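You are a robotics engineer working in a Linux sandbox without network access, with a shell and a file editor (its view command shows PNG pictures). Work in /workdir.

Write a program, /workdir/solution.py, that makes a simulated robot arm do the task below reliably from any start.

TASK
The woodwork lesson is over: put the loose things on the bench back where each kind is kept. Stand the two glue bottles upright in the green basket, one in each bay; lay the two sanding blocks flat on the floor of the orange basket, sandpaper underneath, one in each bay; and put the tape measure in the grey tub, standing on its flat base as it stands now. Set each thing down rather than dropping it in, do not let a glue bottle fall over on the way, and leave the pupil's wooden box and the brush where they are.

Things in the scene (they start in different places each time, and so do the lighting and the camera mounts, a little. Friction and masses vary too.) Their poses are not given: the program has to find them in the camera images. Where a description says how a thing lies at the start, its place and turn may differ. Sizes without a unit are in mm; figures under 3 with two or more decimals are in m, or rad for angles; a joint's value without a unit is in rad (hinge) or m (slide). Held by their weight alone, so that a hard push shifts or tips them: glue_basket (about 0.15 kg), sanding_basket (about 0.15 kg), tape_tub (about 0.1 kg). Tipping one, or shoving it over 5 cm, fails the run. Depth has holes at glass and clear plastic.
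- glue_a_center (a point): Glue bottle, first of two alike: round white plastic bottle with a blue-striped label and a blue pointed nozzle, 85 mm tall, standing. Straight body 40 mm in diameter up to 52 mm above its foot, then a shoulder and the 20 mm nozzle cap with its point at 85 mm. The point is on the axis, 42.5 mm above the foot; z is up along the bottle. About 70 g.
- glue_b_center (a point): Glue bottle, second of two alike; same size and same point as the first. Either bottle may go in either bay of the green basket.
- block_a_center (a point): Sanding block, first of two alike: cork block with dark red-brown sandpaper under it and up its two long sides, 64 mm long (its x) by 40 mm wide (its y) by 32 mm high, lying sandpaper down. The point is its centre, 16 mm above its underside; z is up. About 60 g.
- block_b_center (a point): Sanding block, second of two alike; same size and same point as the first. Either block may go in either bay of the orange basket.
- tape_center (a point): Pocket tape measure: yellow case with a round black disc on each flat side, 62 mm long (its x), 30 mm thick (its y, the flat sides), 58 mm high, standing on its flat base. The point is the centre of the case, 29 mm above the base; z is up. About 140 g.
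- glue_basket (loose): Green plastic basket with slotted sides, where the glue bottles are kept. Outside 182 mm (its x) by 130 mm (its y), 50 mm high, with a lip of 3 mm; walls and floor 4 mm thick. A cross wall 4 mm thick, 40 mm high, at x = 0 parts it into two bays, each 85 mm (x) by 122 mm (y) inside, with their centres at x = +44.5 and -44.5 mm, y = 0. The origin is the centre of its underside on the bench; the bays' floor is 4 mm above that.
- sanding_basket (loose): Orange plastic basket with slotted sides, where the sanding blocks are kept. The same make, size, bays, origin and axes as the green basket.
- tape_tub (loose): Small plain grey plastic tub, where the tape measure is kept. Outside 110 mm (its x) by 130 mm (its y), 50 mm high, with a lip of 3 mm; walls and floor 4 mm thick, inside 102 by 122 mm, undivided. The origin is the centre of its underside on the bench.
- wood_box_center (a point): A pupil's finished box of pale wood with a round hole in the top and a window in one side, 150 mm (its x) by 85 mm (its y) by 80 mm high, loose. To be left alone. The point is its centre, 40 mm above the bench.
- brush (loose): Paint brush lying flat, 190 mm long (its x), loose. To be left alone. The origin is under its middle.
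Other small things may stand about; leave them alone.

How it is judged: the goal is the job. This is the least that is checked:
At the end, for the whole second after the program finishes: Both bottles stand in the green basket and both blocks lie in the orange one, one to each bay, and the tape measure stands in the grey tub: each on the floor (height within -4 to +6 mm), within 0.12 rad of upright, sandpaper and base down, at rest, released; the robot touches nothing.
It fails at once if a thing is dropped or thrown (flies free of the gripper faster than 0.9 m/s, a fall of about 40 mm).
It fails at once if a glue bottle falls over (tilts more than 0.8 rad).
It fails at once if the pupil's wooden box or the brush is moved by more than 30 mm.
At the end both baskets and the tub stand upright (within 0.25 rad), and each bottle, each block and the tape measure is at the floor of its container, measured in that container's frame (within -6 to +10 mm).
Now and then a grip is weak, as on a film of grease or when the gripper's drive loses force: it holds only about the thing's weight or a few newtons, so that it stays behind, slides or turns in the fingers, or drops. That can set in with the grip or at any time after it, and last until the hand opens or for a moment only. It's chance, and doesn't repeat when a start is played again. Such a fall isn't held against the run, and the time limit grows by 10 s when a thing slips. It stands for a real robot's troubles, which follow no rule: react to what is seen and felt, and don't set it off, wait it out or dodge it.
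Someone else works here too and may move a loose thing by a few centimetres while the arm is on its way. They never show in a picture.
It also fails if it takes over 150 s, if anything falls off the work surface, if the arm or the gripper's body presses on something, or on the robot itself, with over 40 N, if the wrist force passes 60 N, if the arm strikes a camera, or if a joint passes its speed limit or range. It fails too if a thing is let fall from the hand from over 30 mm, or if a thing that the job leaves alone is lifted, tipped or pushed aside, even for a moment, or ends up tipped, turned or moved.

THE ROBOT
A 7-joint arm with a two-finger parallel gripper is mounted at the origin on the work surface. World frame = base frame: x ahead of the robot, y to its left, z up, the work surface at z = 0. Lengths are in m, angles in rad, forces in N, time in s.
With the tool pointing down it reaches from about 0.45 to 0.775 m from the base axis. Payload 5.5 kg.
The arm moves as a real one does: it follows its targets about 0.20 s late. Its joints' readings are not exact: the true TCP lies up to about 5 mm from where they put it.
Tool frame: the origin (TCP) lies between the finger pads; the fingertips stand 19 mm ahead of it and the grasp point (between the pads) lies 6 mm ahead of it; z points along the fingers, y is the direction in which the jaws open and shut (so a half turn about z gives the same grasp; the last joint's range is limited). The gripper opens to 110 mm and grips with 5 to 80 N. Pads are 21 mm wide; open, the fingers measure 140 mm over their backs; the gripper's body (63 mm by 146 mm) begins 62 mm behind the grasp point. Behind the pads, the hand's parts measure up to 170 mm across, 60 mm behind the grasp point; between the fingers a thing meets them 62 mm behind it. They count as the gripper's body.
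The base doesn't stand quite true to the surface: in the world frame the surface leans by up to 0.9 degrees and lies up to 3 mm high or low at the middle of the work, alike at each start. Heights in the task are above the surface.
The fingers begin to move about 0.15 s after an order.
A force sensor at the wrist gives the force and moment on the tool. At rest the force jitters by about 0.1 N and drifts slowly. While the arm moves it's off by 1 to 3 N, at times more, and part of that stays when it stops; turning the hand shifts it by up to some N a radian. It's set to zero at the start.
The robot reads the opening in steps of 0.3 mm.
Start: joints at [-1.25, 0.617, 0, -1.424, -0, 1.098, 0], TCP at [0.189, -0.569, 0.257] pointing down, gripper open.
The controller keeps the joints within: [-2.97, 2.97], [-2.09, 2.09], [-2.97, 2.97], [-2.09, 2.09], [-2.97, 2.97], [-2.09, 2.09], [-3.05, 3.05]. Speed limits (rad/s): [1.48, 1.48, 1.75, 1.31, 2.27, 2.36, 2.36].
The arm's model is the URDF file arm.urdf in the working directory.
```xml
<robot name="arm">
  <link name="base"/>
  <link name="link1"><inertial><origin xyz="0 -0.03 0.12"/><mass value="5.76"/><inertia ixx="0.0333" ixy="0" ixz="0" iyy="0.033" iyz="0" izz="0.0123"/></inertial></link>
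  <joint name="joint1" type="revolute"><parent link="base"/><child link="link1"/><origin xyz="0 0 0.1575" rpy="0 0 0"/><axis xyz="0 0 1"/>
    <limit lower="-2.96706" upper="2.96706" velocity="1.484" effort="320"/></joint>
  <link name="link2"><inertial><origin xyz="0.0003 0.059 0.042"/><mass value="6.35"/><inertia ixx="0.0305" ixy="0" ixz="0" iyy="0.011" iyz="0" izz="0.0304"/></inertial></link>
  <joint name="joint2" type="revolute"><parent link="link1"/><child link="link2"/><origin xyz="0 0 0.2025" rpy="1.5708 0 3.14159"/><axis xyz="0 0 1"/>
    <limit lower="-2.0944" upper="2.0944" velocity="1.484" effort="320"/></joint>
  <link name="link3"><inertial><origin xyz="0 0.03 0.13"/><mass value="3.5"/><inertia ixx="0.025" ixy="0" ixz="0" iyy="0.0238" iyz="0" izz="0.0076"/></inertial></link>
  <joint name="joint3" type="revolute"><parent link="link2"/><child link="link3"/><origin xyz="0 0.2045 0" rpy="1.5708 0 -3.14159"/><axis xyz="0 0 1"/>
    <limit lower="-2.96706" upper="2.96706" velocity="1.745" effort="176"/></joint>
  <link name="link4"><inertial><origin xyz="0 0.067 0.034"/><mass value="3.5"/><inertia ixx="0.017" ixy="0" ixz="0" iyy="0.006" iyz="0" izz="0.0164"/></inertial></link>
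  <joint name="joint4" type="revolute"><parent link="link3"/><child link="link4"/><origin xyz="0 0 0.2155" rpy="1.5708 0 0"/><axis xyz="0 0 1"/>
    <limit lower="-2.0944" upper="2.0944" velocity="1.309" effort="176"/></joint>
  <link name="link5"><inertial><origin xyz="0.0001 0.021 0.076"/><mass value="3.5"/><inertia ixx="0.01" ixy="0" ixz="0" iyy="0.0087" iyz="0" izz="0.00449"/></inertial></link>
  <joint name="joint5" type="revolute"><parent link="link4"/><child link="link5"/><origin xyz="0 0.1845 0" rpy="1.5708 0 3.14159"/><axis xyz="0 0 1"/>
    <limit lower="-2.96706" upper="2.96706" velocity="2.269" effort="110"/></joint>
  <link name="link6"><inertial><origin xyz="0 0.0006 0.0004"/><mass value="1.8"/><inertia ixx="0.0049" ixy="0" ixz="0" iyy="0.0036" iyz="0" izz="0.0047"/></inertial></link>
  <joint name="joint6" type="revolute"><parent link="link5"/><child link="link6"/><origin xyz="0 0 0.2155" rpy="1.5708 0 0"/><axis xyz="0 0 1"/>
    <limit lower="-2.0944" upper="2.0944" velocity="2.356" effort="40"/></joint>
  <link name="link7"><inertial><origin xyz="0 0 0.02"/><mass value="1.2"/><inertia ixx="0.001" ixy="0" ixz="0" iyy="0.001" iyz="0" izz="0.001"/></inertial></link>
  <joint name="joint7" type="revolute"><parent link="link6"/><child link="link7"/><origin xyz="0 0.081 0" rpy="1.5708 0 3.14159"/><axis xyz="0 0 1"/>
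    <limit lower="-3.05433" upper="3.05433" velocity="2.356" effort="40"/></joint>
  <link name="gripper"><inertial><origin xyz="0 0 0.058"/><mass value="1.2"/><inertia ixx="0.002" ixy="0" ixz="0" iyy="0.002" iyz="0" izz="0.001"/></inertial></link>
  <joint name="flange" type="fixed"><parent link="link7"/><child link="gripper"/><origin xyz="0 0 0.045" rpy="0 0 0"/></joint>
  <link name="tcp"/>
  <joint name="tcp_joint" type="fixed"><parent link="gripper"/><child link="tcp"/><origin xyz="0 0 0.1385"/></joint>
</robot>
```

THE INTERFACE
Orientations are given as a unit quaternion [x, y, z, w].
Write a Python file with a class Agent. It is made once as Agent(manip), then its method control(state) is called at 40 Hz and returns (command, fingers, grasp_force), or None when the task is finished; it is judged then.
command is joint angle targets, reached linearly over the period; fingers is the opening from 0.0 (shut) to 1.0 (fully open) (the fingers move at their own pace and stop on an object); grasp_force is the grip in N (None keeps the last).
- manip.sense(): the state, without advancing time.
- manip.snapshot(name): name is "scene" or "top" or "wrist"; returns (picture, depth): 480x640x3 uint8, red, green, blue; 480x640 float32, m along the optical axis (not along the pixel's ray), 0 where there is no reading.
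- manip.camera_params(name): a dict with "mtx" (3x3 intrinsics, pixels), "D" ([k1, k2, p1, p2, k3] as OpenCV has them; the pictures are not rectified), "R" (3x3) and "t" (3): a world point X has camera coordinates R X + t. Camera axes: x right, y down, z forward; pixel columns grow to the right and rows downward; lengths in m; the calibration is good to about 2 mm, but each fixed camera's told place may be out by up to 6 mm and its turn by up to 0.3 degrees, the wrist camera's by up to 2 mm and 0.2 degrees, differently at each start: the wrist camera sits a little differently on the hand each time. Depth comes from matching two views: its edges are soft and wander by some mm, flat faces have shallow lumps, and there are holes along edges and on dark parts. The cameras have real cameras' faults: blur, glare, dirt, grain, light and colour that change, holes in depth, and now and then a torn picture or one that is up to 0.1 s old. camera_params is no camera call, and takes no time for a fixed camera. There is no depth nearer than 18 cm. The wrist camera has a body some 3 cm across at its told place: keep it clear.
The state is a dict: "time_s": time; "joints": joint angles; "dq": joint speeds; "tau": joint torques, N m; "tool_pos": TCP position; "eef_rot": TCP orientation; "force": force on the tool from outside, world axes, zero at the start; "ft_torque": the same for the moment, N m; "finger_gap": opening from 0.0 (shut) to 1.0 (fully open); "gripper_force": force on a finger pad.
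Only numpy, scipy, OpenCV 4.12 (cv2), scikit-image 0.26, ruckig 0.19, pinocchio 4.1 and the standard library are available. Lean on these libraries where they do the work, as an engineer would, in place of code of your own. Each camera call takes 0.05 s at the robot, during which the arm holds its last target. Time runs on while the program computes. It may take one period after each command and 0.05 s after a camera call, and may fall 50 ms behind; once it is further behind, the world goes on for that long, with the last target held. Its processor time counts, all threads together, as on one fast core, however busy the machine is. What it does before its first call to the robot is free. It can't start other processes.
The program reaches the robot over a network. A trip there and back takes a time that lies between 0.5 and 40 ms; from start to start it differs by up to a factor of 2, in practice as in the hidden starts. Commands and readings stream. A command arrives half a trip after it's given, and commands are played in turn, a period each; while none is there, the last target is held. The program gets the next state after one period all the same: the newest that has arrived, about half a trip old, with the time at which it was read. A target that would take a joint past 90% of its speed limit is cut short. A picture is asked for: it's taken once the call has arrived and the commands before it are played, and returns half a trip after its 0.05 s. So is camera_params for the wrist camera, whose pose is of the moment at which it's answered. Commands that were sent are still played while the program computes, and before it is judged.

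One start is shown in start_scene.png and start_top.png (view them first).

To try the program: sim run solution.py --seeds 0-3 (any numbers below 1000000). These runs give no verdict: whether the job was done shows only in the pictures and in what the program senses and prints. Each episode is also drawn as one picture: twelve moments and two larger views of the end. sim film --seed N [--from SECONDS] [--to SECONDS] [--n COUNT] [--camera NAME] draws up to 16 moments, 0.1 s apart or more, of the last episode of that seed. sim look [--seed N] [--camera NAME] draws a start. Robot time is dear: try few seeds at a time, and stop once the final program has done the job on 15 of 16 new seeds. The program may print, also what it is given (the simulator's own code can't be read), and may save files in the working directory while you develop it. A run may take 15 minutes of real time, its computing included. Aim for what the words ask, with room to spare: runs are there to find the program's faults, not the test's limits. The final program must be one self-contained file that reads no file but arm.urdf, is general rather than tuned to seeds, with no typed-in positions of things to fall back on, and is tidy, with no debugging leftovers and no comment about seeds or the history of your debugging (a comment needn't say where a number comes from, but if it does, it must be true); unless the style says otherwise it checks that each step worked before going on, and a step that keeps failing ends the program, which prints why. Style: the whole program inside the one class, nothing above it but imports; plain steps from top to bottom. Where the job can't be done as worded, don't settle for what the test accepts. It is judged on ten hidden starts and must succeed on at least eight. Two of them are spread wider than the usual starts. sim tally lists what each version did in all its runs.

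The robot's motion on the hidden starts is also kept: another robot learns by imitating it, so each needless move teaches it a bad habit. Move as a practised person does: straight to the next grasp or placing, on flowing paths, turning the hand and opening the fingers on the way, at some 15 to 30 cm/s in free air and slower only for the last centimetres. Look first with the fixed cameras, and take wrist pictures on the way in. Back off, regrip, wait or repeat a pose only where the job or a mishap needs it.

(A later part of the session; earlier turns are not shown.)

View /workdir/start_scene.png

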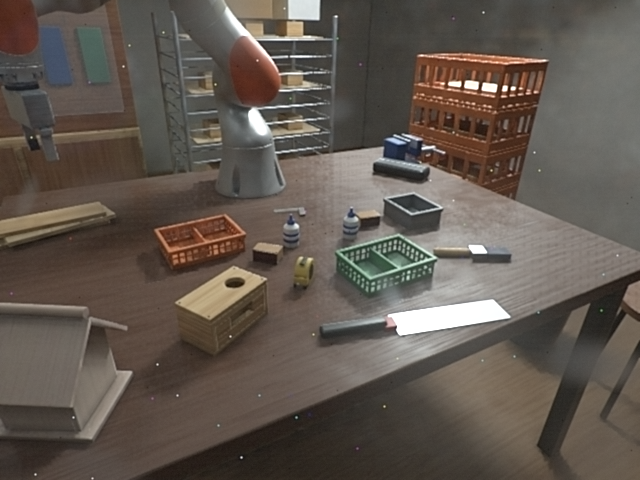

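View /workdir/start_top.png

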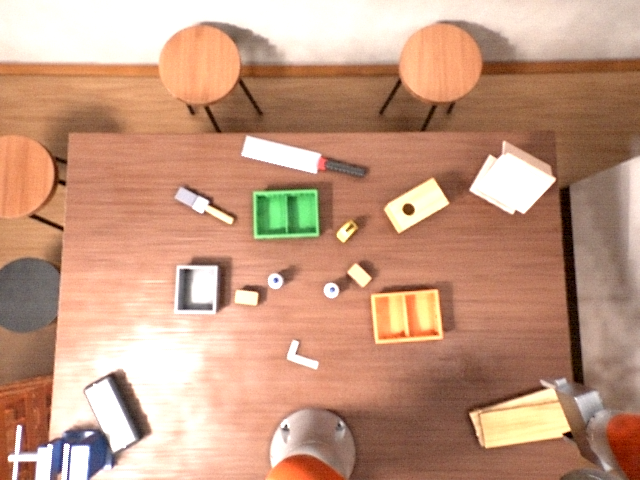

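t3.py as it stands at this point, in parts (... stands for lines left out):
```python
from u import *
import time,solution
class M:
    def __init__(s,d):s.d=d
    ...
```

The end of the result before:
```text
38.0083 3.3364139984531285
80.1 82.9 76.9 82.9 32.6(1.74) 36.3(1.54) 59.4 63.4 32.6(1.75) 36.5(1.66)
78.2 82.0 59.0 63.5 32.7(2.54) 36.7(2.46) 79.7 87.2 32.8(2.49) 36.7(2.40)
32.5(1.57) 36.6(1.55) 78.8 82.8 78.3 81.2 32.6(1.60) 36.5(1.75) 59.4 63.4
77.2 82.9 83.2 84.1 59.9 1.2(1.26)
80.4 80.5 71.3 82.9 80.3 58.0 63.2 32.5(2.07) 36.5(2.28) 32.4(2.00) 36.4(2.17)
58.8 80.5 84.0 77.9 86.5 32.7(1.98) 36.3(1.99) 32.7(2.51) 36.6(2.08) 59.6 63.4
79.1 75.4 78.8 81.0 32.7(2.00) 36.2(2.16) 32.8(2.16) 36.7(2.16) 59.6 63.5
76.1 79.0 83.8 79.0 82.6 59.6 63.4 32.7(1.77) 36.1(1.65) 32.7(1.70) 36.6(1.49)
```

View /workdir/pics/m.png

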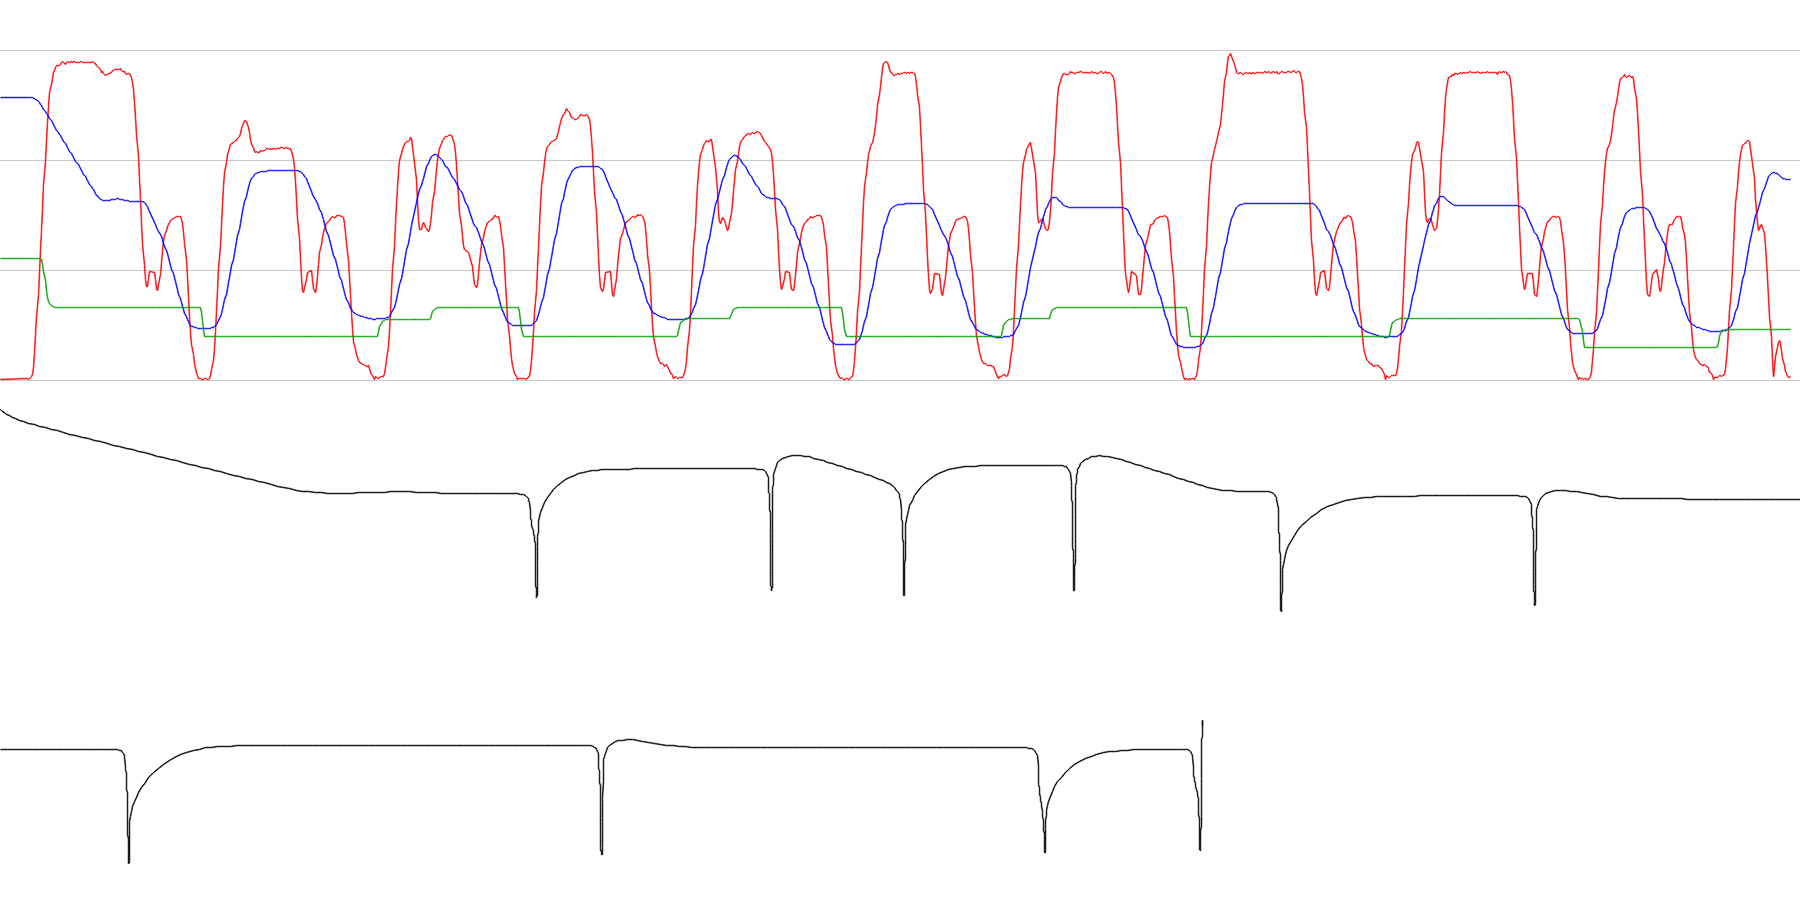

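```bash
cd /workdir; cat > src.py <<'E'
from types import SimpleNamespace

import cv2
import numpy as np
import pinocchio as pin
from ruckig import InputParameter, Ruckig, Trajectory
from scipy.spatial.transform import Rotation


class Agent:
    """Puts the glue bottles, the sanding blocks and the tape measure back in their containers.

    Things are found by fitting their shapes to height maps: first from the top camera, then from the wrist
    camera on the way in. The job is a generator that yields one command per period. A pose is
    (x, y, z, yaw, pitch) of the grasp point, and self.plan holds the poses still to come, one per period.
    """

    DT = 0.025
    LEAD = 3                  # periods by which the targets run ahead, against the arm's lag
    CREEP = 0.012             # speed while feeling for the floor
    GRIP = 16.0
    TIP, PALM = 0.013, 0.060  # fingertips ahead of, and hand's body behind, the grasp point
    FINGER, PAD, STROKE = 0.015, 0.021, 0.110
    CELL = 0.002              # height map resolution
    SHARP, SOFT = 0.001, 0.004  # blur of a shape for a close fit, and for a distant or coarse one
    FLOOR = 0.004
    CONTAINERS = ("basket", "tub")
    SIZE = {"bottle": (0.040, 0.040, 0.085), "block": (0.064, 0.040, 0.032), "tape": (0.062, 0.030, 0.058),
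            "basket": (0.188, 0.136, 0.050), "tub": (0.116, 0.136, 0.050)}
    BAYS = {"bottle": (-0.0445, 0.0445), "block": (-0.0445, 0.0445), "tape": (0.0,)}
    HOLD = {"bottle": 0.039, "block": 0.024, "tape": 0.033}  # grasp point above an upright thing's base
    LYING = {"bottle": (0.040,), "block": (0.032, 0.040, 0.064), "tape": (0.030, 0.062)}  # heights once fallen over

    def __init__(self, manip):
        cv2.setNumThreads(1)
        self.manip = manip
        self.model = pin.buildModelFromUrdf("arm.urdf")
        self.data = self.model.createData()
        self.tcp = self.model.getFrameId("tcp")
        self.shapes = {(kind, blur): self.draw_shape(kind, blur) for kind in self.SIZE for blur in (self.SHARP, self.SOFT)}
        self.opening, self.grip, self.held = self.STROKE, self.GRIP, None
        self.steps = self.job()

    def control(self, state):
        self.state = state
        try:
            return next(self.steps, None)
        except RuntimeError as reason:
            print("Giving up:", reason)
            return None

    # ------------------------------------------------------------------ the job

    def job(self):
        self.start()
        self.survey()
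        while loose := [t for t in self.things if t.kind in self.BAYS and t.bay is None]:
            grasp = min((self.choose(t, self.obstacles(t)) for t in loose), key=lambda g: g.cost)
            thing = grasp.thing
            thing.tries += 1
            if thing.tries > 8:
                raise RuntimeError(f"eight tries did not put the {thing.kind} away")
            self.note(thing.kind, thing.fallen, "room %.3f span %.3f yaw %.2f end %.2f" % (grasp.room, grasp.span, grasp.yaw, grasp.end))  #D
            if thing.fallen:
                yield from self.rescue(grasp)
            elif (yield from self.pick(grasp)) and (yield from self.place()) and (yield from self.check(thing)):
                continue
            yield from self.find_again(thing)
        yield from self.run(len(self.plan) + 6)
        print("Everything is put away.")

    def pick(self, grasp):
        """Go to a thing, look at it on the way down and take hold of it."""
        thing = grasp.thing
        yield from self.travel(thing.xy, grasp.yaw, self.TIP, grasp.opening)
        for attempt in range(4):
            view = yield from self.locate(thing, attempt)
            if view:
                grasp = self.choose(thing, self.obstacles(thing, view))
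                self.note("  room %.3f" % grasp.room)  #D
                if grasp.room < 0.004:
                    return False
                self.opening = grasp.opening
                if (yield from self.line_up(thing.xy, grasp.yaw)):
                    return (yield from self.take_hold(grasp))
        return False

    def take_hold(self, grasp):
        z = self.level(grasp.thing.xy) + grasp.thing.floor + grasp.hold
        if (yield from self.lower(self.vertical(z, 0.15) + 1, 7)):
            self.note("  blocked")  #D
            return False
        self.opening, self.grip = 0.0, self.GRIP
        self.vertical(z + 0.0005)  # so that the arm's last settling does not press the gripped thing down
        for _ in range(40):
            yield from self.run(1)
            if self.state["gripper_force"] > self.GRIP / 4 or self.gap() < grasp.span - 0.012:
                break
        self.note("  gap %.1f" % (self.gap() * 1e3), self.state["force"].round(1))  #D
        if abs(self.gap() - grasp.span) > (0.012 if grasp.thing.fallen else 0.006):
            return False
        self.held, grasp.gap, grasp.hang = grasp, self.gap(), grasp.hold
        return True

    def place(self):
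        """Carry the held thing to its bay, look at the container on the way down and set the thing in it."""
        grasp = self.held
        home = self.home[grasp.thing.kind]
        turn = grasp.end - home.yaw
        if not (yield from self.carry(self.spot(home, grasp.bay), grasp.end)):
            return False
        for attempt in range(6):
            view = yield from self.locate(home, attempt)
            if view and (yield from self.line_up(self.spot(home, grasp.bay), home.yaw + turn)):
                return (yield from self.set_down(self.FLOOR))
        raise RuntimeError(f"the {home.kind} for the {grasp.thing.kind} cannot be made out")

    def carry(self, xy, yaw):
        """Travel with the held thing; say whether it is still in the hand."""
        while True:
            yield from self.travel(xy, yaw, self.held.hang, 0.0)
            if not self.slipped():
                return True
            if not (yield from self.still_held()):
                return False

    def still_held(self):
        """After a slip: stop, and feel whether the fingers have caught the thing again, higher up on it."""
        grasp = self.held
        grasp.thing.xy, grasp.gap = self.hand(self.state["joints"]).translation[:2], 0.0
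        print(f"The {grasp.thing.kind} slipped.")
        self.brake()
        yield from self.run(10)
        grasp.gap, grasp.hang = self.gap(), max(grasp.thing.size) + 0.005
        self.note("  slipped, gap %.1f" % (self.gap() * 1e3))  #D
        return self.gap() > 0.004 and self.state["gripper_force"] > 2

    def set_down(self, floor):
        """Lower the held thing, slowly at the last, until it is felt to stand, and let go."""
        grasp, thing = self.held, self.held.thing
        base = self.level(self.plan[-1, :2]) + floor
        lowest = 0.018 if thing.fallen else grasp.hold - 0.005
        ticks = self.vertical(base + grasp.hang + 0.004, 0.15, creep=grasp.hang + 0.004 - lowest)
        touched = yield from self.lower(ticks, 6)
        if not touched and not self.slipped():
            self.grip = self.GRIP / 2  # a light grip gives way at the touch
            touched = (yield from self.lower(7, 4)) or (yield from self.lower(len(self.plan) + 4, 1.5))
        if self.slipped() and not touched:
            return (yield from self.still_held()) and (yield from self.set_down(floor))
        self.note("  touch", touched, "%.1f" % ((self.plan[0, 2] - base - grasp.hold) * 1e3))  #D
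        thing.xy, thing.yaw, thing.floor = self.plan[0, :2].copy(), thing.yaw + self.plan[0, 3] - grasp.yaw, floor
        yield from self.release(self.gap())
        return True

    def release(self, width):
        self.opening, self.held = min(width + 0.016, self.STROKE), None
        for _ in range(40):
            yield from self.run(1)
            if self.state["gripper_force"] < 1 and self.gap() > self.opening - 0.014:
                return
        raise RuntimeError("the fingers do not open")

    def check(self, thing):
        """On the way up, see that the thing stands in its bay."""
        height = self.level(thing.xy) + min(thing.size[2], 0.065) + 0.05  # depth begins 18 cm from the camera
        self.vertical(height + 0.05)
        while len(self.plan) > 1 and self.hand(self.state["joints"]).translation[2] < height:
            yield from self.run(1)
        if not self.refit(self.look(), thing, 0.02):
            return False
        thing.bay = self.bay_of(thing)
        return thing.bay is not None

    # ------------------------------------------------------------------ mishaps

    def find_again(self, thing):
        """Look from above for a thing that is not where it should be, or not as it should be."""
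        if self.opening == 0:
            yield from self.release(max(self.gap(), thing.size[1]))
        for attempt in range(3):
            self.vertical(self.level(thing.xy) + 0.2)
            yield from self.run(int(np.argmax(self.plan[:, 2] > self.level(thing.xy) + 0.12)))
            self.across(self.within_reach(thing.xy), self.allowed_yaw(thing.xy, self.plan[-1, 3]))
            yield from self.run(len(self.plan) + 4)
            if self.recognise(self.look(), thing) or self.recognise(self.look(), thing):
                thing.bay = None if thing.fallen else self.bay_of(thing)
                self.note("  found", thing.fallen, thing.xy.round(3), "%.2f" % thing.yaw, np.round(thing.size, 3), thing.floor, thing.bay)  #D
                return
            if attempt < 2:  # uncover the bench for the top camera
                self.vertical(self.parked[2])
                self.across(self.parked[:2], self.parked[3])
                yield from self.run(len(self.plan) + 4)
                self.outline(self.look_from_top(), thing)
        raise RuntimeError(f"the {thing.kind} cannot be found")

    def rescue(self, grasp):
        """Stand a fallen thing up if the hand has room to lean there; otherwise lay it where it has."""
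        thing = grasp.thing
        if self.can_stand_up(thing):
            yield from self.stand_up(thing)
        elif (yield from self.pick(grasp)):
            spots = [(r * self.heading(a), a + np.pi / 2) for r in np.arange(0.43, 0.67, 0.025) for a in np.arange(-0.7, 0.71, 0.07)]
            obstacles = self.obstacles(thing)[::2]
            xy, yaw = max(spots, key=lambda s: min(self.leaning_room(obstacles, *s), 0.025) - 0.03 * np.linalg.norm(s[0] - thing.xy))
            if self.leaning_room(obstacles, xy, yaw) < -0.02:
                xy, yaw = thing.xy, thing.yaw
                thing.tries += 2
            if (yield from self.carry(xy, self.allowed_yaw(xy, self.held.yaw + yaw - thing.yaw))):
                yield from self.run(6)
                yield from self.set_down(0.0)

    def can_stand_up(self, thing):
        lies_flat = thing.floor == 0 and min(abs(thing.size[2] - h) for h in self.LYING[thing.kind]) < 0.005
        radius = np.linalg.norm(thing.xy)
        sideways = abs(self.heading(thing.yaw) @ thing.xy) < 0.45 * radius  # the wrist leans best across the arm
        return (lies_flat and sideways and 0.415 < radius < 0.69
                and self.leaning_room(self.obstacles(thing), thing.xy, thing.yaw) > 0)

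    def leaning_room(self, obstacles, xy, yaw):
        """Distance from the nearest obstacle to the ground that the leaning hand and its camera sweep."""
        p = abs(self.local(obstacles[:, :2], xy, yaw))
        fingers, body, camera = ((p - half).max(1) for half in ((0.065, 0.065), (0.120, 0.090), (0.170, 0.025)))
        return np.where(obstacles[:, 2] > 0.028, np.minimum(body, camera), fingers).min()

    def stand_up(self, thing):
        """Grip a lying thing with the hand leaning 45 degrees over its top, and lean the hand the other way."""
        yield from self.travel(thing.xy, self.allowed_yaw(thing.xy, thing.yaw), self.TIP, min(thing.size[1] + 0.026, self.STROKE))
        if not (yield from self.locate(thing, 0)) or not self.can_stand_up(thing):
            return
        yaw = self.allowed_yaw(thing.xy, thing.yaw)
        lean = np.pi / 4 * np.cos(yaw - thing.yaw)
        xy = thing.xy + (self.HOLD[thing.kind] - thing.size[0] / 2) * self.heading(thing.yaw)
        grasp = SimpleNamespace(thing=thing, yaw=yaw, span=thing.size[1], hold=self.hold(thing))
        self.vertical(self.level(xy) + 0.10)
        yield from self.run(self.across(xy, yaw, lean) - 8)
        if not (yield from self.take_hold(grasp)):
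            return
        self.vertical(self.level(xy) + 0.07, 0.15)
        yield from self.run(10)
        yield from self.run(self.across(xy, yaw, -lean) - 4)
        grasp.hold, grasp.hang = self.HOLD[thing.kind], self.HOLD[thing.kind] + 0.005
        yield from self.set_down(0.0)

    # ------------------------------------------------------------------ choosing a grasp

    def choose(self, thing, obstacles):
        """The grasp and bay that take the least travel and turning while leaving the fingers room."""
        length, width, _ = thing.size
        near = obstacles[np.linalg.norm(obstacles[:, :2] - thing.xy, axis=1) < 0.1]
        home, now, hold = self.home[thing.kind], self.plan[-1], self.hold(thing)
        bay = min(self.free_bays(thing), key=lambda b: np.linalg.norm(self.spot(home, b) - thing.xy))
        if self.is_round(thing):
            turns = [(now[3] + k * np.pi / 18, width) for k in range(-18, 19)]
        else:
            turns = [(thing.yaw % np.pi + k * np.pi / 2, length if k % 2 else width) for k in range(-4, 7)]
        options = []
        for yaw, span in turns:
            if not self.wrist_allows(thing.xy, yaw):
                continue
            room = min(self.room(near, thing.xy, yaw, span, thing.floor + hold), (self.STROKE - span) / 2 if span > 0.07 else 1)
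            # The jaws open along a bay's long side; the tub also has room for them the other way.
            ends = home.yaw + np.arange(-4, 8) * (np.pi / 2 if thing.kind == "tape" and span == width else np.pi)
            end = min((e for e in ends if self.wrist_allows(home.xy, e)), key=lambda e: abs(e - yaw))
            cost = (np.linalg.norm(thing.xy - now[:2]) + 0.12 * abs(yaw - now[3]) + 0.1 * abs(end - yaw)
                    + 0.5 * (span > min(length, width)) + 10 * max(0, 0.022 - room) + 200 * max(0, 0.010 - room)
                    + 1.5 * thing.fallen)  # a fallen thing waits until the bench is clearer
            options.append(SimpleNamespace(thing=thing, yaw=yaw, span=span, hold=hold, room=room, bay=bay, end=end, cost=cost,
                                           opening=min(span + np.clip(room, 0.008, 0.026), self.STROKE)))
        return min(options, key=lambda g: g.cost)

    def hold(self, thing):
        """Height of the grasp point above what the thing rests on."""
        return max(0.023, thing.size[2] - 0.022) if thing.fallen else self.HOLD[thing.kind]

    def room(self, obstacles, xy, yaw, span, height):
        """Play left for a finger between the thing and the nearest obstacle; negative if the hand would hit."""
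        x, y = abs(self.local(obstacles[:, :2], xy, yaw)).T
        z = obstacles[:, 2]
        if ((z > height + self.PALM - 0.001) & (x < 0.036) & (y < 0.089)).any():
            return -0.02
        beside = (z > height - self.TIP - 0.003) & (x < self.PAD / 2 + 0.004)
        return y[beside].min(initial=0.1) - span / 2 - self.FINGER

    def wrist_allows(self, xy, yaw):
        return abs(np.arctan2(xy[1], xy[0]) + np.pi - yaw) < 2.8

    def allowed_yaw(self, xy, yaw):
        """Of the hand's turns that equal yaw but for half turns, the nearest that the wrist allows at xy."""
        yaws = [y for y in yaw % np.pi + np.pi * np.arange(-1, 4) if self.wrist_allows(xy, y)]
        return min(yaws, key=lambda y: abs(y - self.plan[-1, 3]))

    def within_reach(self, xy):
        return xy * np.clip(np.linalg.norm(xy), 0.42, 0.77) / np.linalg.norm(xy)

    def free_bays(self, thing):
        taken = [t.bay for t in self.things if t.kind == thing.kind and t is not thing]
        return [b for b in self.BAYS[thing.kind] if b not in taken]

    def spot(self, home, bay):
        return home.xy + bay * self.heading(home.yaw)

    def bay_of(self, thing):
        """The free bay of its own container in which a thing is, if any."""
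        home = self.home[thing.kind]
        x, y = self.local(thing.xy, home.xy, home.yaw)
        return next((b for b in self.free_bays(thing) if abs(x - b) < 0.038 and abs(y) < 0.055), None)

    def obstacles(self, without, view=None):
        """Points on everything but one thing: as the view shows them, and as remembered where it shows nothing."""
        known = np.vstack([self.clutter] + [self.surface(t) for t in self.things if t is not without])
        if view is None:
            return known
        i, j = np.clip(np.rint((known[:, :2] - view.origin) / self.CELL), 0, len(view.z) - 1).astype(int).T
        fresh = self.raised(view)
        return np.vstack([known[view.seen[i, j] == 0], fresh[self.outside(without, fresh[:, :2]) > 0.007]])

    # ------------------------------------------------------------------ moving

    def start(self):
        self.q = self.state["joints"].copy()
        hand = self.hand(self.q)
        self.parked = np.r_[hand.translation, np.arctan2(hand.rotation[1, 0], hand.rotation[0, 0]) % (2 * np.pi), 0]
        self.plan, self.climb = np.array([self.parked]), 0.0

    def travel(self, xy, yaw, hang, opening):
        """Arc over everything on the way; return while coming down over xy, in time for a wrist picture.

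        hang is how far the fingertips or the held thing reach below the grasp point.
        """
        p = self.obstacles(self.held and self.held.thing)
        start = self.plan[-1, :2]
        way = xy - start
        along = np.clip((p[:, :2] - start) @ way / (way @ way + 1e-9), 0, 1)
        near = np.linalg.norm(p[:, :2] - start - np.outer(along, way), axis=1) < 0.08
        safe = self.level(xy) + p[near, 2].max(initial=0.04) + hang + 0.012
        hover = max(safe + 0.008, self.level(xy) + 0.115)
        cruise = hover + 0.035
        if self.plan[-1, 2] < cruise:
            self.vertical(cruise)
        elif self.plan[-1, 2] > cruise + 0.03:
            self.vertical(cruise, 0.06)
        yield from self.run(np.argmax(self.plan[:, 2] >= safe) - 6)
        if self.slipped():
            return
        ticks = self.across(xy, yaw)
        yield from self.run(6)
        self.opening = opening
        yield from self.run(ticks - 21)
        if not self.slipped():
            self.vertical(hover - 0.04, 0.12)
            yield from self.run(17)

    def line_up(self, xy, yaw):
        """Correct the hand's place. A small correction is made on the way down; a large one needs a new look."""
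        small = np.linalg.norm(xy - self.plan[-1, :2]) < 0.014 and abs(yaw - self.plan[-1, 3]) < 0.22
        self.across(xy, yaw)
        if not small:
            self.vertical(max(self.plan[0, 2] - 0.005, self.level(xy) + 0.115))
            yield from self.run(len(self.plan) + 2)
        return small

    def lower(self, ticks, limit):
        """Follow the plan until the hand feels a push from below of `limit` N; say whether it did."""
        forces = [self.state["force"][2]]
        for _ in range(ticks):
            yield from self.run(1)
            forces.append(self.state["force"][2])
            if forces[-1] - np.median(forces[-12:]) > limit:
                # A held thing slides up in the fingers while the arm runs on: stay there, so as not to lift it again.
                run_on = 0.08 * min(0, self.climb + self.CREEP) if self.held else 0
                self.plan, self.climb = self.plan[:1], 0.0
                self.plan[0, 2] = self.hand(self.state["joints"]).translation[2] + run_on + 0.0003
                return True
            if self.slipped():
                break
        return False

    def vertical(self, z, speed=0.22, creep=0.0):
        """Replace the planned rise or descent by one to z, then creep down some way; return the periods to z."""
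        path = self.plan[0, 2] + self.profile(z - self.plan[0, 2], speed, self.climb, -self.CREEP * bool(creep))
        ticks = len(path)
        path = np.r_[path, path[-1] - np.arange(0, creep, self.CREEP * self.DT)[1:]]
        self.extend(len(path))
        self.plan[:, 2] = np.pad(path, (0, len(self.plan) - len(path)), "edge")
        moving = np.flatnonzero(abs(self.plan - self.plan[-1]).max(1) > 1e-7)
        self.plan = self.plan[:moving.max(initial=-1) + 2]
        return ticks

    def across(self, xy, yaw, pitch=0.0):
        """Add a level move and turn to the plan; return the periods it takes."""
        goal = self.plan[-1]
        delta = np.r_[xy, goal[2], yaw, pitch] - goal
        length = max(np.linalg.norm(delta[:2]), 0.22 * abs(delta[3]), 0.3 * abs(delta[4]), 1e-6)
        outward = max(abs(delta[:2] @ p) / np.linalg.norm(p) for p in (xy, goal[:2])) / length
        share = self.profile(length, min(0.28, 0.21 / max(outward, 0.1))) / length  # the elbow limits outward speed
        self.extend(len(share))
        self.plan += np.outer(np.pad(share, (0, len(self.plan) - len(share)), "edge"), delta)
        return len(share)

    def brake(self):
        step = self.plan[min(1, len(self.plan) - 1)] - self.plan[0]
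        self.plan = self.plan[0] + np.outer(np.cumsum(np.r_[0, np.linspace(1, 0, 10)]), step)

    def profile(self, distance, speed, velocity=0.0, end_velocity=0.0):
        """A jerk-limited move along one axis, sampled once a period."""
        given, trajectory = InputParameter(1), Trajectory(1)
        given.current_position, given.current_velocity = [0.0], [velocity]
        given.target_position, given.target_velocity = [distance], [end_velocity]
        given.max_velocity, given.max_acceleration, given.max_jerk = [speed], [0.9], [7.0]
        Ruckig(1).calculate(given, trajectory)
        return np.array([trajectory.at_time(t)[0][0] for t in np.arange(0, trajectory.duration + self.DT, self.DT)])

    def extend(self, ticks):
        self.plan = np.pad(self.plan, ((0, max(0, ticks - len(self.plan))), (0, 0)), "edge")

    def run(self, ticks):
        """Play the plan for some periods, or until the held thing slips."""
        for _ in range(ticks):
            before = self.plan[0]
            self.plan = self.plan[min(1, len(self.plan) - 1):]
            self.climb = (self.plan[0, 2] - before[2]) / self.DT
            self.q = self.joints_for(self.plan[0] + self.LEAD * (self.plan[0] - before))
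            yield self.q, self.opening / self.STROKE, self.grip
            if self.slipped():
                return

    def gap(self):
        return self.state["finger_gap"] * self.STROKE

    def slipped(self):
        return self.held is not None and self.gap() < min(self.held.gap, self.held.span) - 0.005

    def hand(self, q):
        pin.framesForwardKinematics(self.model, self.data, q)
        return self.data.oMf[self.tcp] * pin.SE3(np.eye(3), np.array([0, 0, 0.006]))

    def joints_for(self, pose):
        """Newton steps from the last target; the spare freedom keeps the elbow up (joint 3 at zero)."""
        R = Rotation.from_euler("ZYX", [pose[3], pose[4], np.pi]).as_matrix()
        q = self.q.copy()
        for _ in range(3):
            J = pin.computeFrameJacobian(self.model, self.data, q, self.tcp, pin.LOCAL_WORLD_ALIGNED)
            J = np.vstack([J, np.eye(7)[2]])
            now = self.hand(q)
            error = np.r_[pose[:3] - now.translation, pin.log3(R @ now.rotation.T), -q[2]]
            q += np.linalg.solve(J.T @ J + 1e-4 * np.eye(7), J.T @ error)
            q = np.clip(q, self.model.lowerPositionLimit + 0.02, self.model.upperPositionLimit - 0.02)
        return q

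    # ------------------------------------------------------------------ looking

    def survey(self):
        """Find the bench, the containers, the things and the clutter before moving."""
        pixels = np.dstack(np.meshgrid(np.arange(640.0), np.arange(480.0))).reshape(-1, 1, 2)
        self.cameras = {name: SimpleNamespace(**self.manip.camera_params(name)) for name in ("top", "scene", "wrist")}
        for camera in self.cameras.values():
            rays = cv2.undistortPoints(pixels, camera.mtx, camera.D).reshape(480, 640, 2)
            camera.rays = np.dstack([rays, np.ones((480, 640))]).astype(np.float32)
        self.mount = pin.SE3(self.cameras["wrist"].R, self.cameras["wrist"].t) * self.hand(self.q)
        self.top_error, self.comparisons = np.zeros(2), 0

        for tolerance in (1.0, 1.2, 1.5, 2.0):
            view = self.look_from_top()
            self.things, self.clutter = [], np.empty((0, 3))
            for kind in ("basket", "basket", "tub", "bottle", "bottle", "tape", "block", "block"):
                self.things.append(self.search(view, kind))
            self.note([(t.kind, t.xy.round(3).tolist(), round(float(t.yaw), 2), round(float(t.misfit), 2)) for t in self.things])  #D
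            doubtful = [t.kind for t in self.things if t.misfit > tolerance * (0.32 if t.kind in self.CONTAINERS else 0.12)]
            if not doubtful:
                break
        else:
            raise RuntimeError(f"the top camera does not show the {doubtful[0]}")
        self.clutter = self.raised(view)[::3]
        for thing in self.things:
            self.clutter = self.clutter[self.outside(thing, self.clutter[:, :2]) > 0.02]

        picture, depth = self.manip.snapshot("scene")
        pictures = {"top": view.picture, "scene": picture}
        orange, green = sorted(self.things[:2], key=lambda t: sum(self.greenness(t, *shot) for shot in pictures.items()))
        self.home = {"bottle": green, "block": orange, "tape": self.things[2]}

        self.bench = (view.plane + self.plane(self.over_bench(self.points(depth, "scene")))) / 2
        self.bench_variance = np.diag([0.0025, 0.0025, 0.01]) ** 2
        self.update_bench(self.look())

    def look_from_top(self):
        picture, depth = self.manip.snapshot("top")
        p = self.points(depth, "top") + np.r_[self.top_error, 0]
        view = self.height_map(p, self.plane(self.over_bench(p)), np.array([0.56, 0.0]), np.array([0.42, 0.72]))
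        view.picture = picture
        return view

    def look(self):
        """A height map of what lies under the hand, from the wrist camera."""
        before = self.state
        picture, depth = self.manip.snapshot("wrist")
        after = self.manip.sense()
        self.looked = (before, after, picture, depth, 0)  #D
        share = np.clip(0.06 / max(after["time_s"] - before["time_s"], 1e-3), 0, 1)  # it is taken as the call begins
        hand = self.hand(after["joints"] + share * (before["joints"] - after["joints"]))
        camera, pose = self.cameras["wrist"], self.mount * hand.inverse()
        camera.R, camera.t = pose.rotation.copy(), pose.translation.copy()
        # Soft edges leave false points around the fingers' holes and on steep slopes behind things.
        holes = cv2.morphologyEx((depth == 0).astype(np.uint8), cv2.MORPH_OPEN, np.ones((7, 7)))
        depth = cv2.medianBlur(depth, 3)
        slope = cv2.magnitude(cv2.Sobel(depth, -1, 1, 0), cv2.Sobel(depth, -1, 0, 1)) / 8 * camera.mtx[0, 0]
        depth *= (cv2.dilate(holes, np.ones((9, 9))) == 0) & (slope < 3.5 * depth)
        p = self.points(depth, "wrist", 2)
        view = self.height_map(p, self.plane(p), hand.translation[:2].copy(), np.array([0.22, 0.22]))
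        view.picture, view.level = picture, view.plane @ np.r_[view.centre, 1]
        return view

    def locate(self, thing, attempt):
        """Update a thing's place and the bench's height from a wrist picture. In doubt, stop higher up instead."""
        view, before = self.look(), thing.xy
        self.note("  level %.1f" % ((view.level - self.level(view.centre)) * 1e3))  #D
        if abs(view.level - self.level(view.centre)) > 0.004:  # on the way down, an old picture shows the bench too low
            yield from self.run(1)
            view = max(view, self.look(), key=lambda v: v.level)
            self.note("  again %.1f" % ((view.level - self.level(view.centre)) * 1e3))  #D
        if not (self.outline(view, thing) if thing.fallen else self.refit(view, thing, 0.06)):
            self.vertical(self.level(before) + 0.15 + 0.025 * attempt)
            yield from self.run(len(self.plan) + 4)
            return None
        self.update_bench(view)
        if thing.from_top and np.linalg.norm(thing.xy - before) < 0.016:  # the top camera is out alike for all it saw
            self.comparisons += 1
            shift = (thing.xy - before) / self.comparisons
            self.top_error += shift
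            self.clutter[:, :2] += shift
            for other in self.things:
                if other.from_top and other is not thing:
                    other.xy = other.xy + shift
        thing.from_top = False
        return view

    def update_bench(self, view):
        """Kalman step: fold the bench's height under the hand into its plane."""
        a = np.r_[view.centre, 1]
        self.bench_variance[2, 2] += 0.001 ** 2
        gain = self.bench_variance @ a / (a @ self.bench_variance @ a + 0.0006 ** 2)
        self.bench += gain * (view.level - self.bench @ a)
        self.bench_variance -= np.outer(gain, a @ self.bench_variance)

    def level(self, xy):
        """Height of the bench at xy."""
        return self.bench[:2] @ xy + self.bench[2]

    def colour(self, points, name, picture):
        camera = self.cameras[name]
        uv = cv2.projectPoints(points, cv2.Rodrigues(camera.R)[0], camera.t, camera.mtx, camera.D)[0][:, 0]
        u, v = np.clip(uv, 0, [639, 479]).astype(int).T
        return picture[v, u].mean(0)

    def greenness(self, basket, name, picture):
        r, g, b = self.colour(self.surface(basket), name, picture)
        return (g - r) / (r + g + b + 1)

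    # ------------------------------------------------------------------ finding things in height maps

    def search(self, view, kind):
        """The best fit of a kind of thing anywhere in a view, apart from the things already found."""
        thing = SimpleNamespace(kind=kind, size=self.SIZE[kind], floor=0.0, fallen=False, from_top=True, bay=None, tries=0)
        view = self.blank_others(view, thing)
        step = np.pi / (24 if kind in self.CONTAINERS else 10)
        xy, yaw, _ = self.match(view, thing, view.centre, np.arange(0, np.pi, step), view.half - 0.06, 2, self.SOFT)
        thing.xy, thing.yaw, thing.misfit = self.match(view, thing, xy, yaw + step * np.linspace(-1, 1, 7), 0.009, 1, self.SOFT)
        return thing

    def refit(self, view, thing, reach):
        """Fit an upright thing near its last known place; say whether it is there."""
        view = self.blank_others(view, thing)
        xy, yaw, _ = self.match(view, thing, thing.xy, thing.yaw + np.linspace(-0.5, 0.5, 9), reach, 2, self.SOFT)
        xy, yaw, misfit = self.match(view, thing, xy, yaw + np.linspace(-0.1, 0.1, 5), 0.007, 1, self.SHARP)
        self.note("  refit", thing.kind, ((xy - thing.xy) * 1e3).round(1), "%.3f misfit %.3f" % (yaw - thing.yaw, misfit))  #D
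        if misfit > {"basket": 0.35, "tub": 0.35, "bottle": 0.14}.get(thing.kind, 0.08):
            return False
        thing.xy, thing.yaw = xy, yaw
        return True

    def recognise(self, view, thing):
        """Find a thing that may have fallen, and tell whether it is the right way up."""
        if not self.outline(view, thing):
            return False
        upright = SimpleNamespace(**{**vars(thing), "fallen": False, "size": self.SIZE[thing.kind]})
        upright.yaw += np.pi / 2 * (thing.size[1] > thing.size[0])
        rise = thing.size[2] - upright.size[2]
        right_way_up = rise > -0.022 if thing.kind == "bottle" else -0.003 < rise < 0.0035
        if thing.kind == "block":  # cork is brighter than the bench, sandpaper darker
            top = self.surface(thing) + [0, 0, view.level]
            self.note("  bright", self.colour(top, "wrist", view.picture)[1] / np.median(view.picture[::4, ::4, 1]))  #D
            right_way_up &= self.colour(top, "wrist", view.picture)[1] > 0.95 * np.median(view.picture[::4, ::4, 1])
        lying = dict(vars(thing))
        vars(thing).update(vars(upright))
        if not (right_way_up and self.refit(view, thing, 0.016)):
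            vars(thing).update(lying)
        return True

    def outline(self, view, thing):
        """Take the nearest unexplained patch of a view for a fallen thing: a box whose x points to the thing's top."""
        z = self.blank_others(view, thing).z
        count, labels = cv2.connectedComponents(cv2.morphologyEx((z > 0.016).astype(np.uint8), cv2.MORPH_OPEN, np.ones((3, 3))))
        patches = []
        for label in range(1, count):
            p = view.origin + np.argwhere(labels == label) * self.CELL
            centre, sides, angle = cv2.minAreaRect(p.astype(np.float32))
            top = np.percentile(z[labels == label], 93)
            if len(p) * self.CELL ** 2 > 0.0006 and min(sides) > 0.018 and max(sides) < 0.1 and 0.025 < top < 0.12:
                patches.append((np.array(centre), np.array(sides) + self.CELL / 2, np.radians(angle), top, p))
        if not patches:
            return False
        xy, sides, angle, top, p = min(patches, key=lambda patch: np.linalg.norm(patch[0] - thing.xy))

        def likelihood(k):
            """A block's top is across its short side; a bottle's or the tape's is where the corners are missing."""
            yaw, half = angle + k * np.pi / 2, np.roll(sides, k) / 2
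            if thing.kind == "block":
                return 0.001 * np.cos(yaw - thing.yaw) - half[0]
            q = self.local(p, xy, yaw)
            missing = sum(x * np.linalg.norm(q - half * [x, y], axis=1).min() for x in (1, -1) for y in (1, -1))
            return missing + (half[0] if sides.max() > 1.4 * sides.min() else 0)

        k = max(range(4), key=likelihood)
        thing.floor = self.FLOOR * any(self.outside(home, xy) < 0 for home in self.home.values())
        thing.xy, thing.yaw, thing.size = xy, angle + k * np.pi / 2, (*np.roll(sides, k), top - thing.floor)
        thing.fallen, thing.from_top = True, False
        self.note("  outline", xy.round(3), "%.2f" % thing.yaw, np.round(thing.size, 4))  #D
        return True

    def blank_others(self, view, thing):
        """The view without what the clutter and the other things account for."""
        known = self.height_map(self.obstacles(thing), np.zeros(3), view.centre, view.half).z
        keep = (view.z < 0.010) | (view.z > cv2.dilate(known, np.ones((7, 7))) + 0.008)
        return SimpleNamespace(**{**vars(view), "z": view.z * keep, "seen": view.seen * keep})

    def match(self, view, thing, xy, yaws, reach, coarse, blur):
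        """The best place, turn and misfit of a thing within reach of xy, on every `coarse`-th cell of a view."""
        cell = self.CELL * coarse
        yaws = [0.0] if thing.kind == "bottle" else yaws
        steps = (np.ones(2) * reach / cell).astype(int)
        n = steps + int(len(self.shapes[thing.kind, blur]) // 2 * 0.001 / cell)
        centre = np.rint((xy - view.origin) / self.CELL)
        M = np.c_[np.eye(2) * coarse, (centre - n * coarse)[::-1]]
        z, seen = (cv2.warpAffine(a, M, tuple(2 * n[::-1] + 1), flags=cv2.INTER_NEAREST | cv2.WARP_INVERSE_MAP)
                   for a in (np.maximum(view.z - thing.floor, 0), view.seen))
        cost = np.array([self.misfit(z, seen, thing.kind, yaw, cell, blur) for yaw in yaws])
        best = np.unravel_index(cost.argmin(), cost.shape)
        at = np.array(best, float)
        for axis, step in enumerate(np.eye(3, dtype=int)):  # a parabola through the neighbours gives the fraction
            if 0 < best[axis] < cost.shape[axis] - 1:
                a, b, c = cost[tuple(best - step)], cost[best], cost[tuple(best + step)]
                at[axis] += (a - c) / (2 * (a - 2 * b + c) + 1e-12)
        return view.origin + centre * self.CELL + (at[1:] - steps) * cell, np.interp(at[0], range(len(yaws)), yaws), cost[best]

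    def misfit(self, z, seen, kind, yaw, cell, blur):
        """Squared height error of a shape at each place in a map, relative to the part of the shape that is seen."""
        drawn = self.shapes[kind, blur]
        middle = len(drawn) // 2
        n = int(middle * 0.001 / cell)
        turn = cell / 0.001 * np.array([[np.cos(yaw), -np.sin(yaw)], [np.sin(yaw), np.cos(yaw)]])
        M = np.c_[turn, middle - turn @ [n, n]]
        shape, region = cv2.split(cv2.warpAffine(drawn, M, (2 * n + 1,) * 2, flags=cv2.INTER_LINEAR | cv2.WARP_INVERSE_MAP))
        square = region * shape ** 2
        zz, zs, ss = (cv2.matchTemplate(a, b, cv2.TM_CCORR) for a, b in ((z * z, region), (z, region * shape), (seen, square)))
        return (zz - 2 * zs + ss + 0.04 * (square.sum() - ss)) / (ss + 1e-3 * square.sum())

    # ------------------------------------------------------------------ height maps and shapes

    def points(self, depth, name, step=1):
        camera, depth = self.cameras[name], depth[::step, ::step]
        p = camera.rays[::step, ::step][depth > 0] * depth[depth > 0][:, None]
        return (p - camera.t.astype(np.float32)) @ camera.R.astype(np.float32)

    def over_bench(self, p):
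        """The points over the part of the bench that the arm works on."""
        return p[(abs(p[:, 0] - 0.55) < 0.3) & (abs(p[:, 1]) < 0.55)]

    def plane(self, p):
        """The bench as z = a x + b y + c."""
        p = p[::max(1, len(p) // 3000)].astype(float)
        p = p[abs(p[:, 2]) < 0.06]
        if len(p) < 100:
            return np.zeros(3)
        A = np.c_[p[:, :2], np.ones(len(p))]
        fit = np.array([0, 0, np.percentile(p[:, 2], 30)])
        for band in (0.015, 0.008, 0.005, 0.003, 0.002):
            near = abs(p[:, 2] - A @ fit) < band
            fit = np.linalg.lstsq(A[near], p[near, 2], rcond=None)[0]
        return fit

    def height_map(self, p, plane, centre, half):
        """The highest point over each cell, above the plane, and which cells were seen."""
        origin = centre - half
        z = np.full(np.rint(2 * half / self.CELL).astype(int), -1, np.float32)
        i, j = np.rint((p[:, :2] - origin) / self.CELL).astype(int).T
        h = (p[:, 2] - p[:, :2] @ plane[:2] - plane[2]).astype(np.float32)
        ok = (i >= 0) & (j >= 0) & (i < z.shape[0]) & (j < z.shape[1]) & (h > -0.02) & (h < 0.2)
        np.maximum.at(z.reshape(-1), i[ok] * z.shape[1] + j[ok], h[ok])
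        seen = (z > -1).astype(np.float32)
        share = cv2.blur(seen, (3, 3))
        z = np.where(seen > 0, z, cv2.blur(z * seen, (3, 3)) / np.maximum(share, 1e-3))
        seen = np.maximum(seen, share > 0.4)
        return SimpleNamespace(z=z * seen, seen=seen, origin=origin, centre=centre, half=half, plane=plane)

    def raised(self, view):
        """The points of a view that stand above the bench."""
        z = np.minimum(view.z, cv2.medianBlur(view.z, 3))
        return np.c_[view.origin + np.argwhere(z > 0.010) * self.CELL, z[z > 0.010]]

    def draw_shape(self, kind, blur):
        """A thing's height map at 1 mm, softened as depth is, and the region in which to compare it."""
        length, width, _ = self.SIZE[kind]
        n = int(500 * np.hypot(length, width)) + 10
        x, y = np.mgrid[-n:n + 1, -n:n + 1] * 0.001
        z = cv2.dilate(self.relief(kind, x, y).astype(np.float32), np.ones((3, 3)))
        edge = np.hypot(x, y) - width / 2 if kind == "bottle" else np.maximum(abs(x) - length / 2, abs(y) - width / 2)
        region = edge < 0.009
        if kind in self.CONTAINERS:
            region &= (edge > -0.016) | ((kind == "basket") & (abs(x) < 0.009))
        return np.dstack([cv2.GaussianBlur(z, (0, 0), blur / 0.001), region]).astype(np.float32)

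    def relief(self, kind, x, y):
        """An upright thing's height over points of its own frame."""
        length, width, height = self.SIZE[kind]
        edge = np.maximum(abs(x) - length / 2, abs(y) - width / 2)
        if kind == "bottle":
            return np.interp(np.hypot(x, y), [0.002, 0.005, 0.010, 0.011, 0.020], [0.085, 0.075, 0.070, 0.063, 0.052], right=0)
        if kind == "tape":
            return (edge <= 0) * (0.029 + 0.029 * np.sqrt(np.maximum(1 - (x / 0.032) ** 2, 0)))
        if kind in self.CONTAINERS:
            cross_wall = 0.040 * (kind == "basket") * (abs(x) < 0.0025)
            return (edge <= 0) * np.where(edge > -0.0075, height, np.maximum(cross_wall, self.FLOOR))
        return (edge <= 0) * height

    def surface(self, thing):
        """Points on the top of a thing, where it is believed to be."""
        x, y = np.meshgrid(*(np.linspace(-0.499, 0.499, 2 * int(d / 0.008) + 1) * d for d in thing.size[:2]))
        z = np.full(x.shape, thing.size[2]) if thing.fallen else self.relief(thing.kind, x, y)
        top = z > 0.010
        return np.c_[thing.xy + self.local(np.c_[x[top], y[top]], 0, -thing.yaw), thing.floor + z[top]]

    def outside(self, thing, xy):
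        """How far points lie outside a thing's outline."""
        p = abs(self.local(xy, thing.xy, thing.yaw))
        if self.is_round(thing):
            return np.linalg.norm(p, axis=-1) - thing.size[0] / 2
        return (p - np.array(thing.size[:2]) / 2).max(-1)

    def is_round(self, thing):
        return thing.kind == "bottle" and not thing.fallen

    def heading(self, yaw):
        return np.array([np.cos(yaw), np.sin(yaw)])

    def local(self, xy, origin, yaw):
        c, s = self.heading(yaw)
        return (xy - origin) @ np.array([[c, -s], [s, c]])
  #D
    def note(self, *a):  #D
        print("%.2f" % self.state["time_s"], *a)  #D
E
cat > mk.sh <<'E'
grep -v '#D$' src.py > solution.py; cat src.py wrap.txt > dev.py
E
sh mk.sh; sed -i 's/import time,solution/import time,src as solution/' t3.py; python3 t3.py | cut -c1-175
```

```text
0 0.38 0.12 0.13 0.22 0.03 0.04 0.04 0.02 0.03 | bo  57 0.0 -0.5 | bo  27 0.0 0.0 | bl  45 0.2 0.0 | ta  70 0.2 -0.5 | bl  65 1.3 -1.1 [ 0.67 -0.05]
1 0.39 0.11 0.17 0.16 0.05 0.05 0.02 0.02 0.03 | bo  65 0.0 -0.1 | bl  65 0.0 -0.2 | bo  65 0.0 0.2 | bl  16 0.1 -0.3 | ta  70 1.5 0.1 [ 0.4  -0.39]
2 0.41 0.14 0.15 0.18 0.04 0.04 0.03 0.04 0.08 | bo  65 0.0 -0.5 | bo  65 0.0 0.0 | bl  65 0.1 -0.1 | ta  70 -0.6 0.7 | bl  43 1.0 -1.1 [0.58 0.32]
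3 0.42 0.16 0.14 0.18 0.04 0.05 0.04 0.03 0.04 | bo  65 0.0 -0.3 | ta  56 0.2 -0.2 | bo  65 0.0 0.0 | bl  40 -0.3 0.2 | bl  65 0.5 -0.5 [ 0.56 -0.43]
4 0.41 0.14 0.14 0.18 0.04 0.05 0.08 0.02 0.04 | bo  20 -0.2 -0.3 | ta  15 0.1 -0.1 | bl  24 -1.3 1.2 | bo  65 0.0 0.1 | bl  65 1.2 -1.3 [0.59 0.06]
5 0.37 0.13 0.15 0.12 0.05 0.08 0.04 0.02 0.04 | bl  65 0.1 -0.6 | bo  65 0.0 0.0 | bo  50 0.0 0.0 | bl  65 0.2 -0.2 | ta  70 1.1 0.5 [0.45 0.27]
6 0.37 0.16 0.14 0.19 0.03 0.04 0.04 0.03 0.04 | bo  65 0.0 -0.4 | bo  65 0.0 0.0 | ta  70 0.1 -0.1 | bl  65 1.4 -1.2 | bl  65 -0.6 0.6 [ 0.69 -0.09]
7 0.38 0.14 0.13 0.16 0.04 0.05 0.08 0.03 0.10 | bo  65 0.0 -0.2 | bo  65 0.0 0.0 | ta  15 -0.3 0.1 | bl  65 0.2 -0.2 | bl  65 -0.5 0.5 [0.56 0.29]
8 0.38 0.13 0.18 0.12 0.04 0.05 0.04 0.04 0.08 | bl  65 0.1 -0.4 | bo  65 0.0 0.0 | bo  65 0.0 0.0 | bl  65 -1.0 1.0 | ta  70 -0.5 0.7 [ 0.69 -0.1 ]
9 0.39 0.14 0.16 0.15 0.04 0.04 0.03 0.02 0.04 | bo  39 0.0 -0.2 | bo  65 0.0 0.0 | bl  65 0.4 -0.3 | bl  65 1.3 -1.3 | ta  43 1.5 -0.3 [ 0.72 -0.06]
10 0.41 0.13 0.14 0.15 0.04 0.05 0.03 0.02 0.05 | bo  65 0.0 -0.5 | bo  65 0.0 0.0 | ta  70 0.9 -0.7 | bl  65 0.6 -0.8 | bl  65 1.7 1.4 [0.38 0.24]
11 0.40 0.13 0.16 0.18 0.04 0.07 0.04 0.03 0.04 | ta  70 -0.4 0.1 | bo  24 -0.2 0.0 | bo  33 0.0 0.0 | bl  65 -0.6 0.6 | bl  65 0.8 -0.8 [0.72 0.05]
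12 0.39 0.13 0.16 0.16 0.02 0.03 0.04 0.07 0.09 | bo  65 0.0 -0.5 | bo  37 0.0 0.0 | bl  65 -0.0 0.3 | bl  65 0.3 -0.3 | ta  70 1.4 -0.1 [ 0.69 -0.  ]
13 0.40 0.14 0.16 0.15 0.03 0.04 0.03 0.05 0.04 | bo  65 -0.5 0.1 | bo  65 0.0 0.0 | bl  50 0.8 -0.9 | bl  65 1.5 -1.5 | ta  70 0.8 -0.5 [0.66 0.14]
14 0.41 0.18 0.17 0.13 0.03 0.04 0.04 0.03 0.05 | bo  65 0.0 -0.5 | bo  65 0.0 0.0 | bl  65 -0.5 0.6 | bl  65 -0.5 0.5 | ta  70 1.9 -0.1 [0.58 0.35]
15 0.40 0.14 0.13 0.15 0.04 0.04 0.04 0.04 0.07 | bo  65 0.0 -0.2 | bo  41 0.0 0.0 | bl  65 0.5 -0.5 | bl  58 1.0 -1.0 | ta  70 1.7 -0.4 [ 0.41 -0.31]
16 0.41 0.16 0.15 0.26 0.02 0.04 0.03 0.05 0.04 | bl  65 -1.4 1.2 | bo  65 0.0 -0.2 | bl  37 0.3 -0.2 | bo  65 0.0 -0.2 | ta  70 1.2 0.5 [0.7  0.06]
17 0.42 0.13 0.13 0.16 0.05 0.09 0.03 0.04 0.04 | bo  55 0.0 -0.4 | ta  44 -0.7 -0.7 | bo  65 0.0 1.5 | bl  65 1.6 -1.5 | bl  65 1.7 1.5 [0.42 0.31]
18 0.41 0.16 0.16 0.18 0.05 0.07 0.05 0.04 0.07 | bo  65 0.0 -0.5 | bo  65 0.0 0.0 | ta  70 1.9 -0.1 | bl  65 -0.7 -0.9 | bl  65 1.5 -1.5 [0.43 0.48]
19 0.41 0.14 0.14 0.21 0.04 0.05 0.04 0.03 0.04 | ta  47 -0.9 0.5 | bo  65 0.0 -0.2 | bl  65 0.1 0.1 | bo  29 0.0 -0.2 | bl  65 1.4 -1.2 [ 0.58 -0.31]
20 0.41 0.11 0.17 0.20 0.03 0.03 0.04 0.04 0.07 | bo  65 0.0 -0.5 | bo  65 0.0 0.0 | bl  65 -0.9 0.9 | bl  15 0.1 -0.1 | ta  70 1.2 0.5 [ 0.7 -0.1]
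21 0.38 0.10 0.13 0.20 0.02 0.03 0.02 0.05 0.05 | bo  65 0.0 -0.3 | bo  45 0.0 0.0 | bl  65 -0.2 0.4 | bl  65 0.2 -0.2 | ta  70 1.5 -0.2 [0.47 0.25]
22 0.38 0.14 0.17 0.13 0.05 0.05 0.04 0.04 0.05 | bl  65 0.1 -0.2 | bo  65 0.0 -0.1 | bo  30 0.0 0.0 | ta  16 -0.0 -0.2 | bl  65 -0.4 0.7 [0.62 0.03]
23 0.39 0.18 0.18 0.11 0.05 0.05 0.06 0.05 0.06 | bo  65 0.0 -0.5 | ta  70 -0.4 0.5 | bl  65 -0.2 0.2 | bo  65 0.0 -0.0 | bl  65 -0.7 0.7 [0.42 0.38]
```

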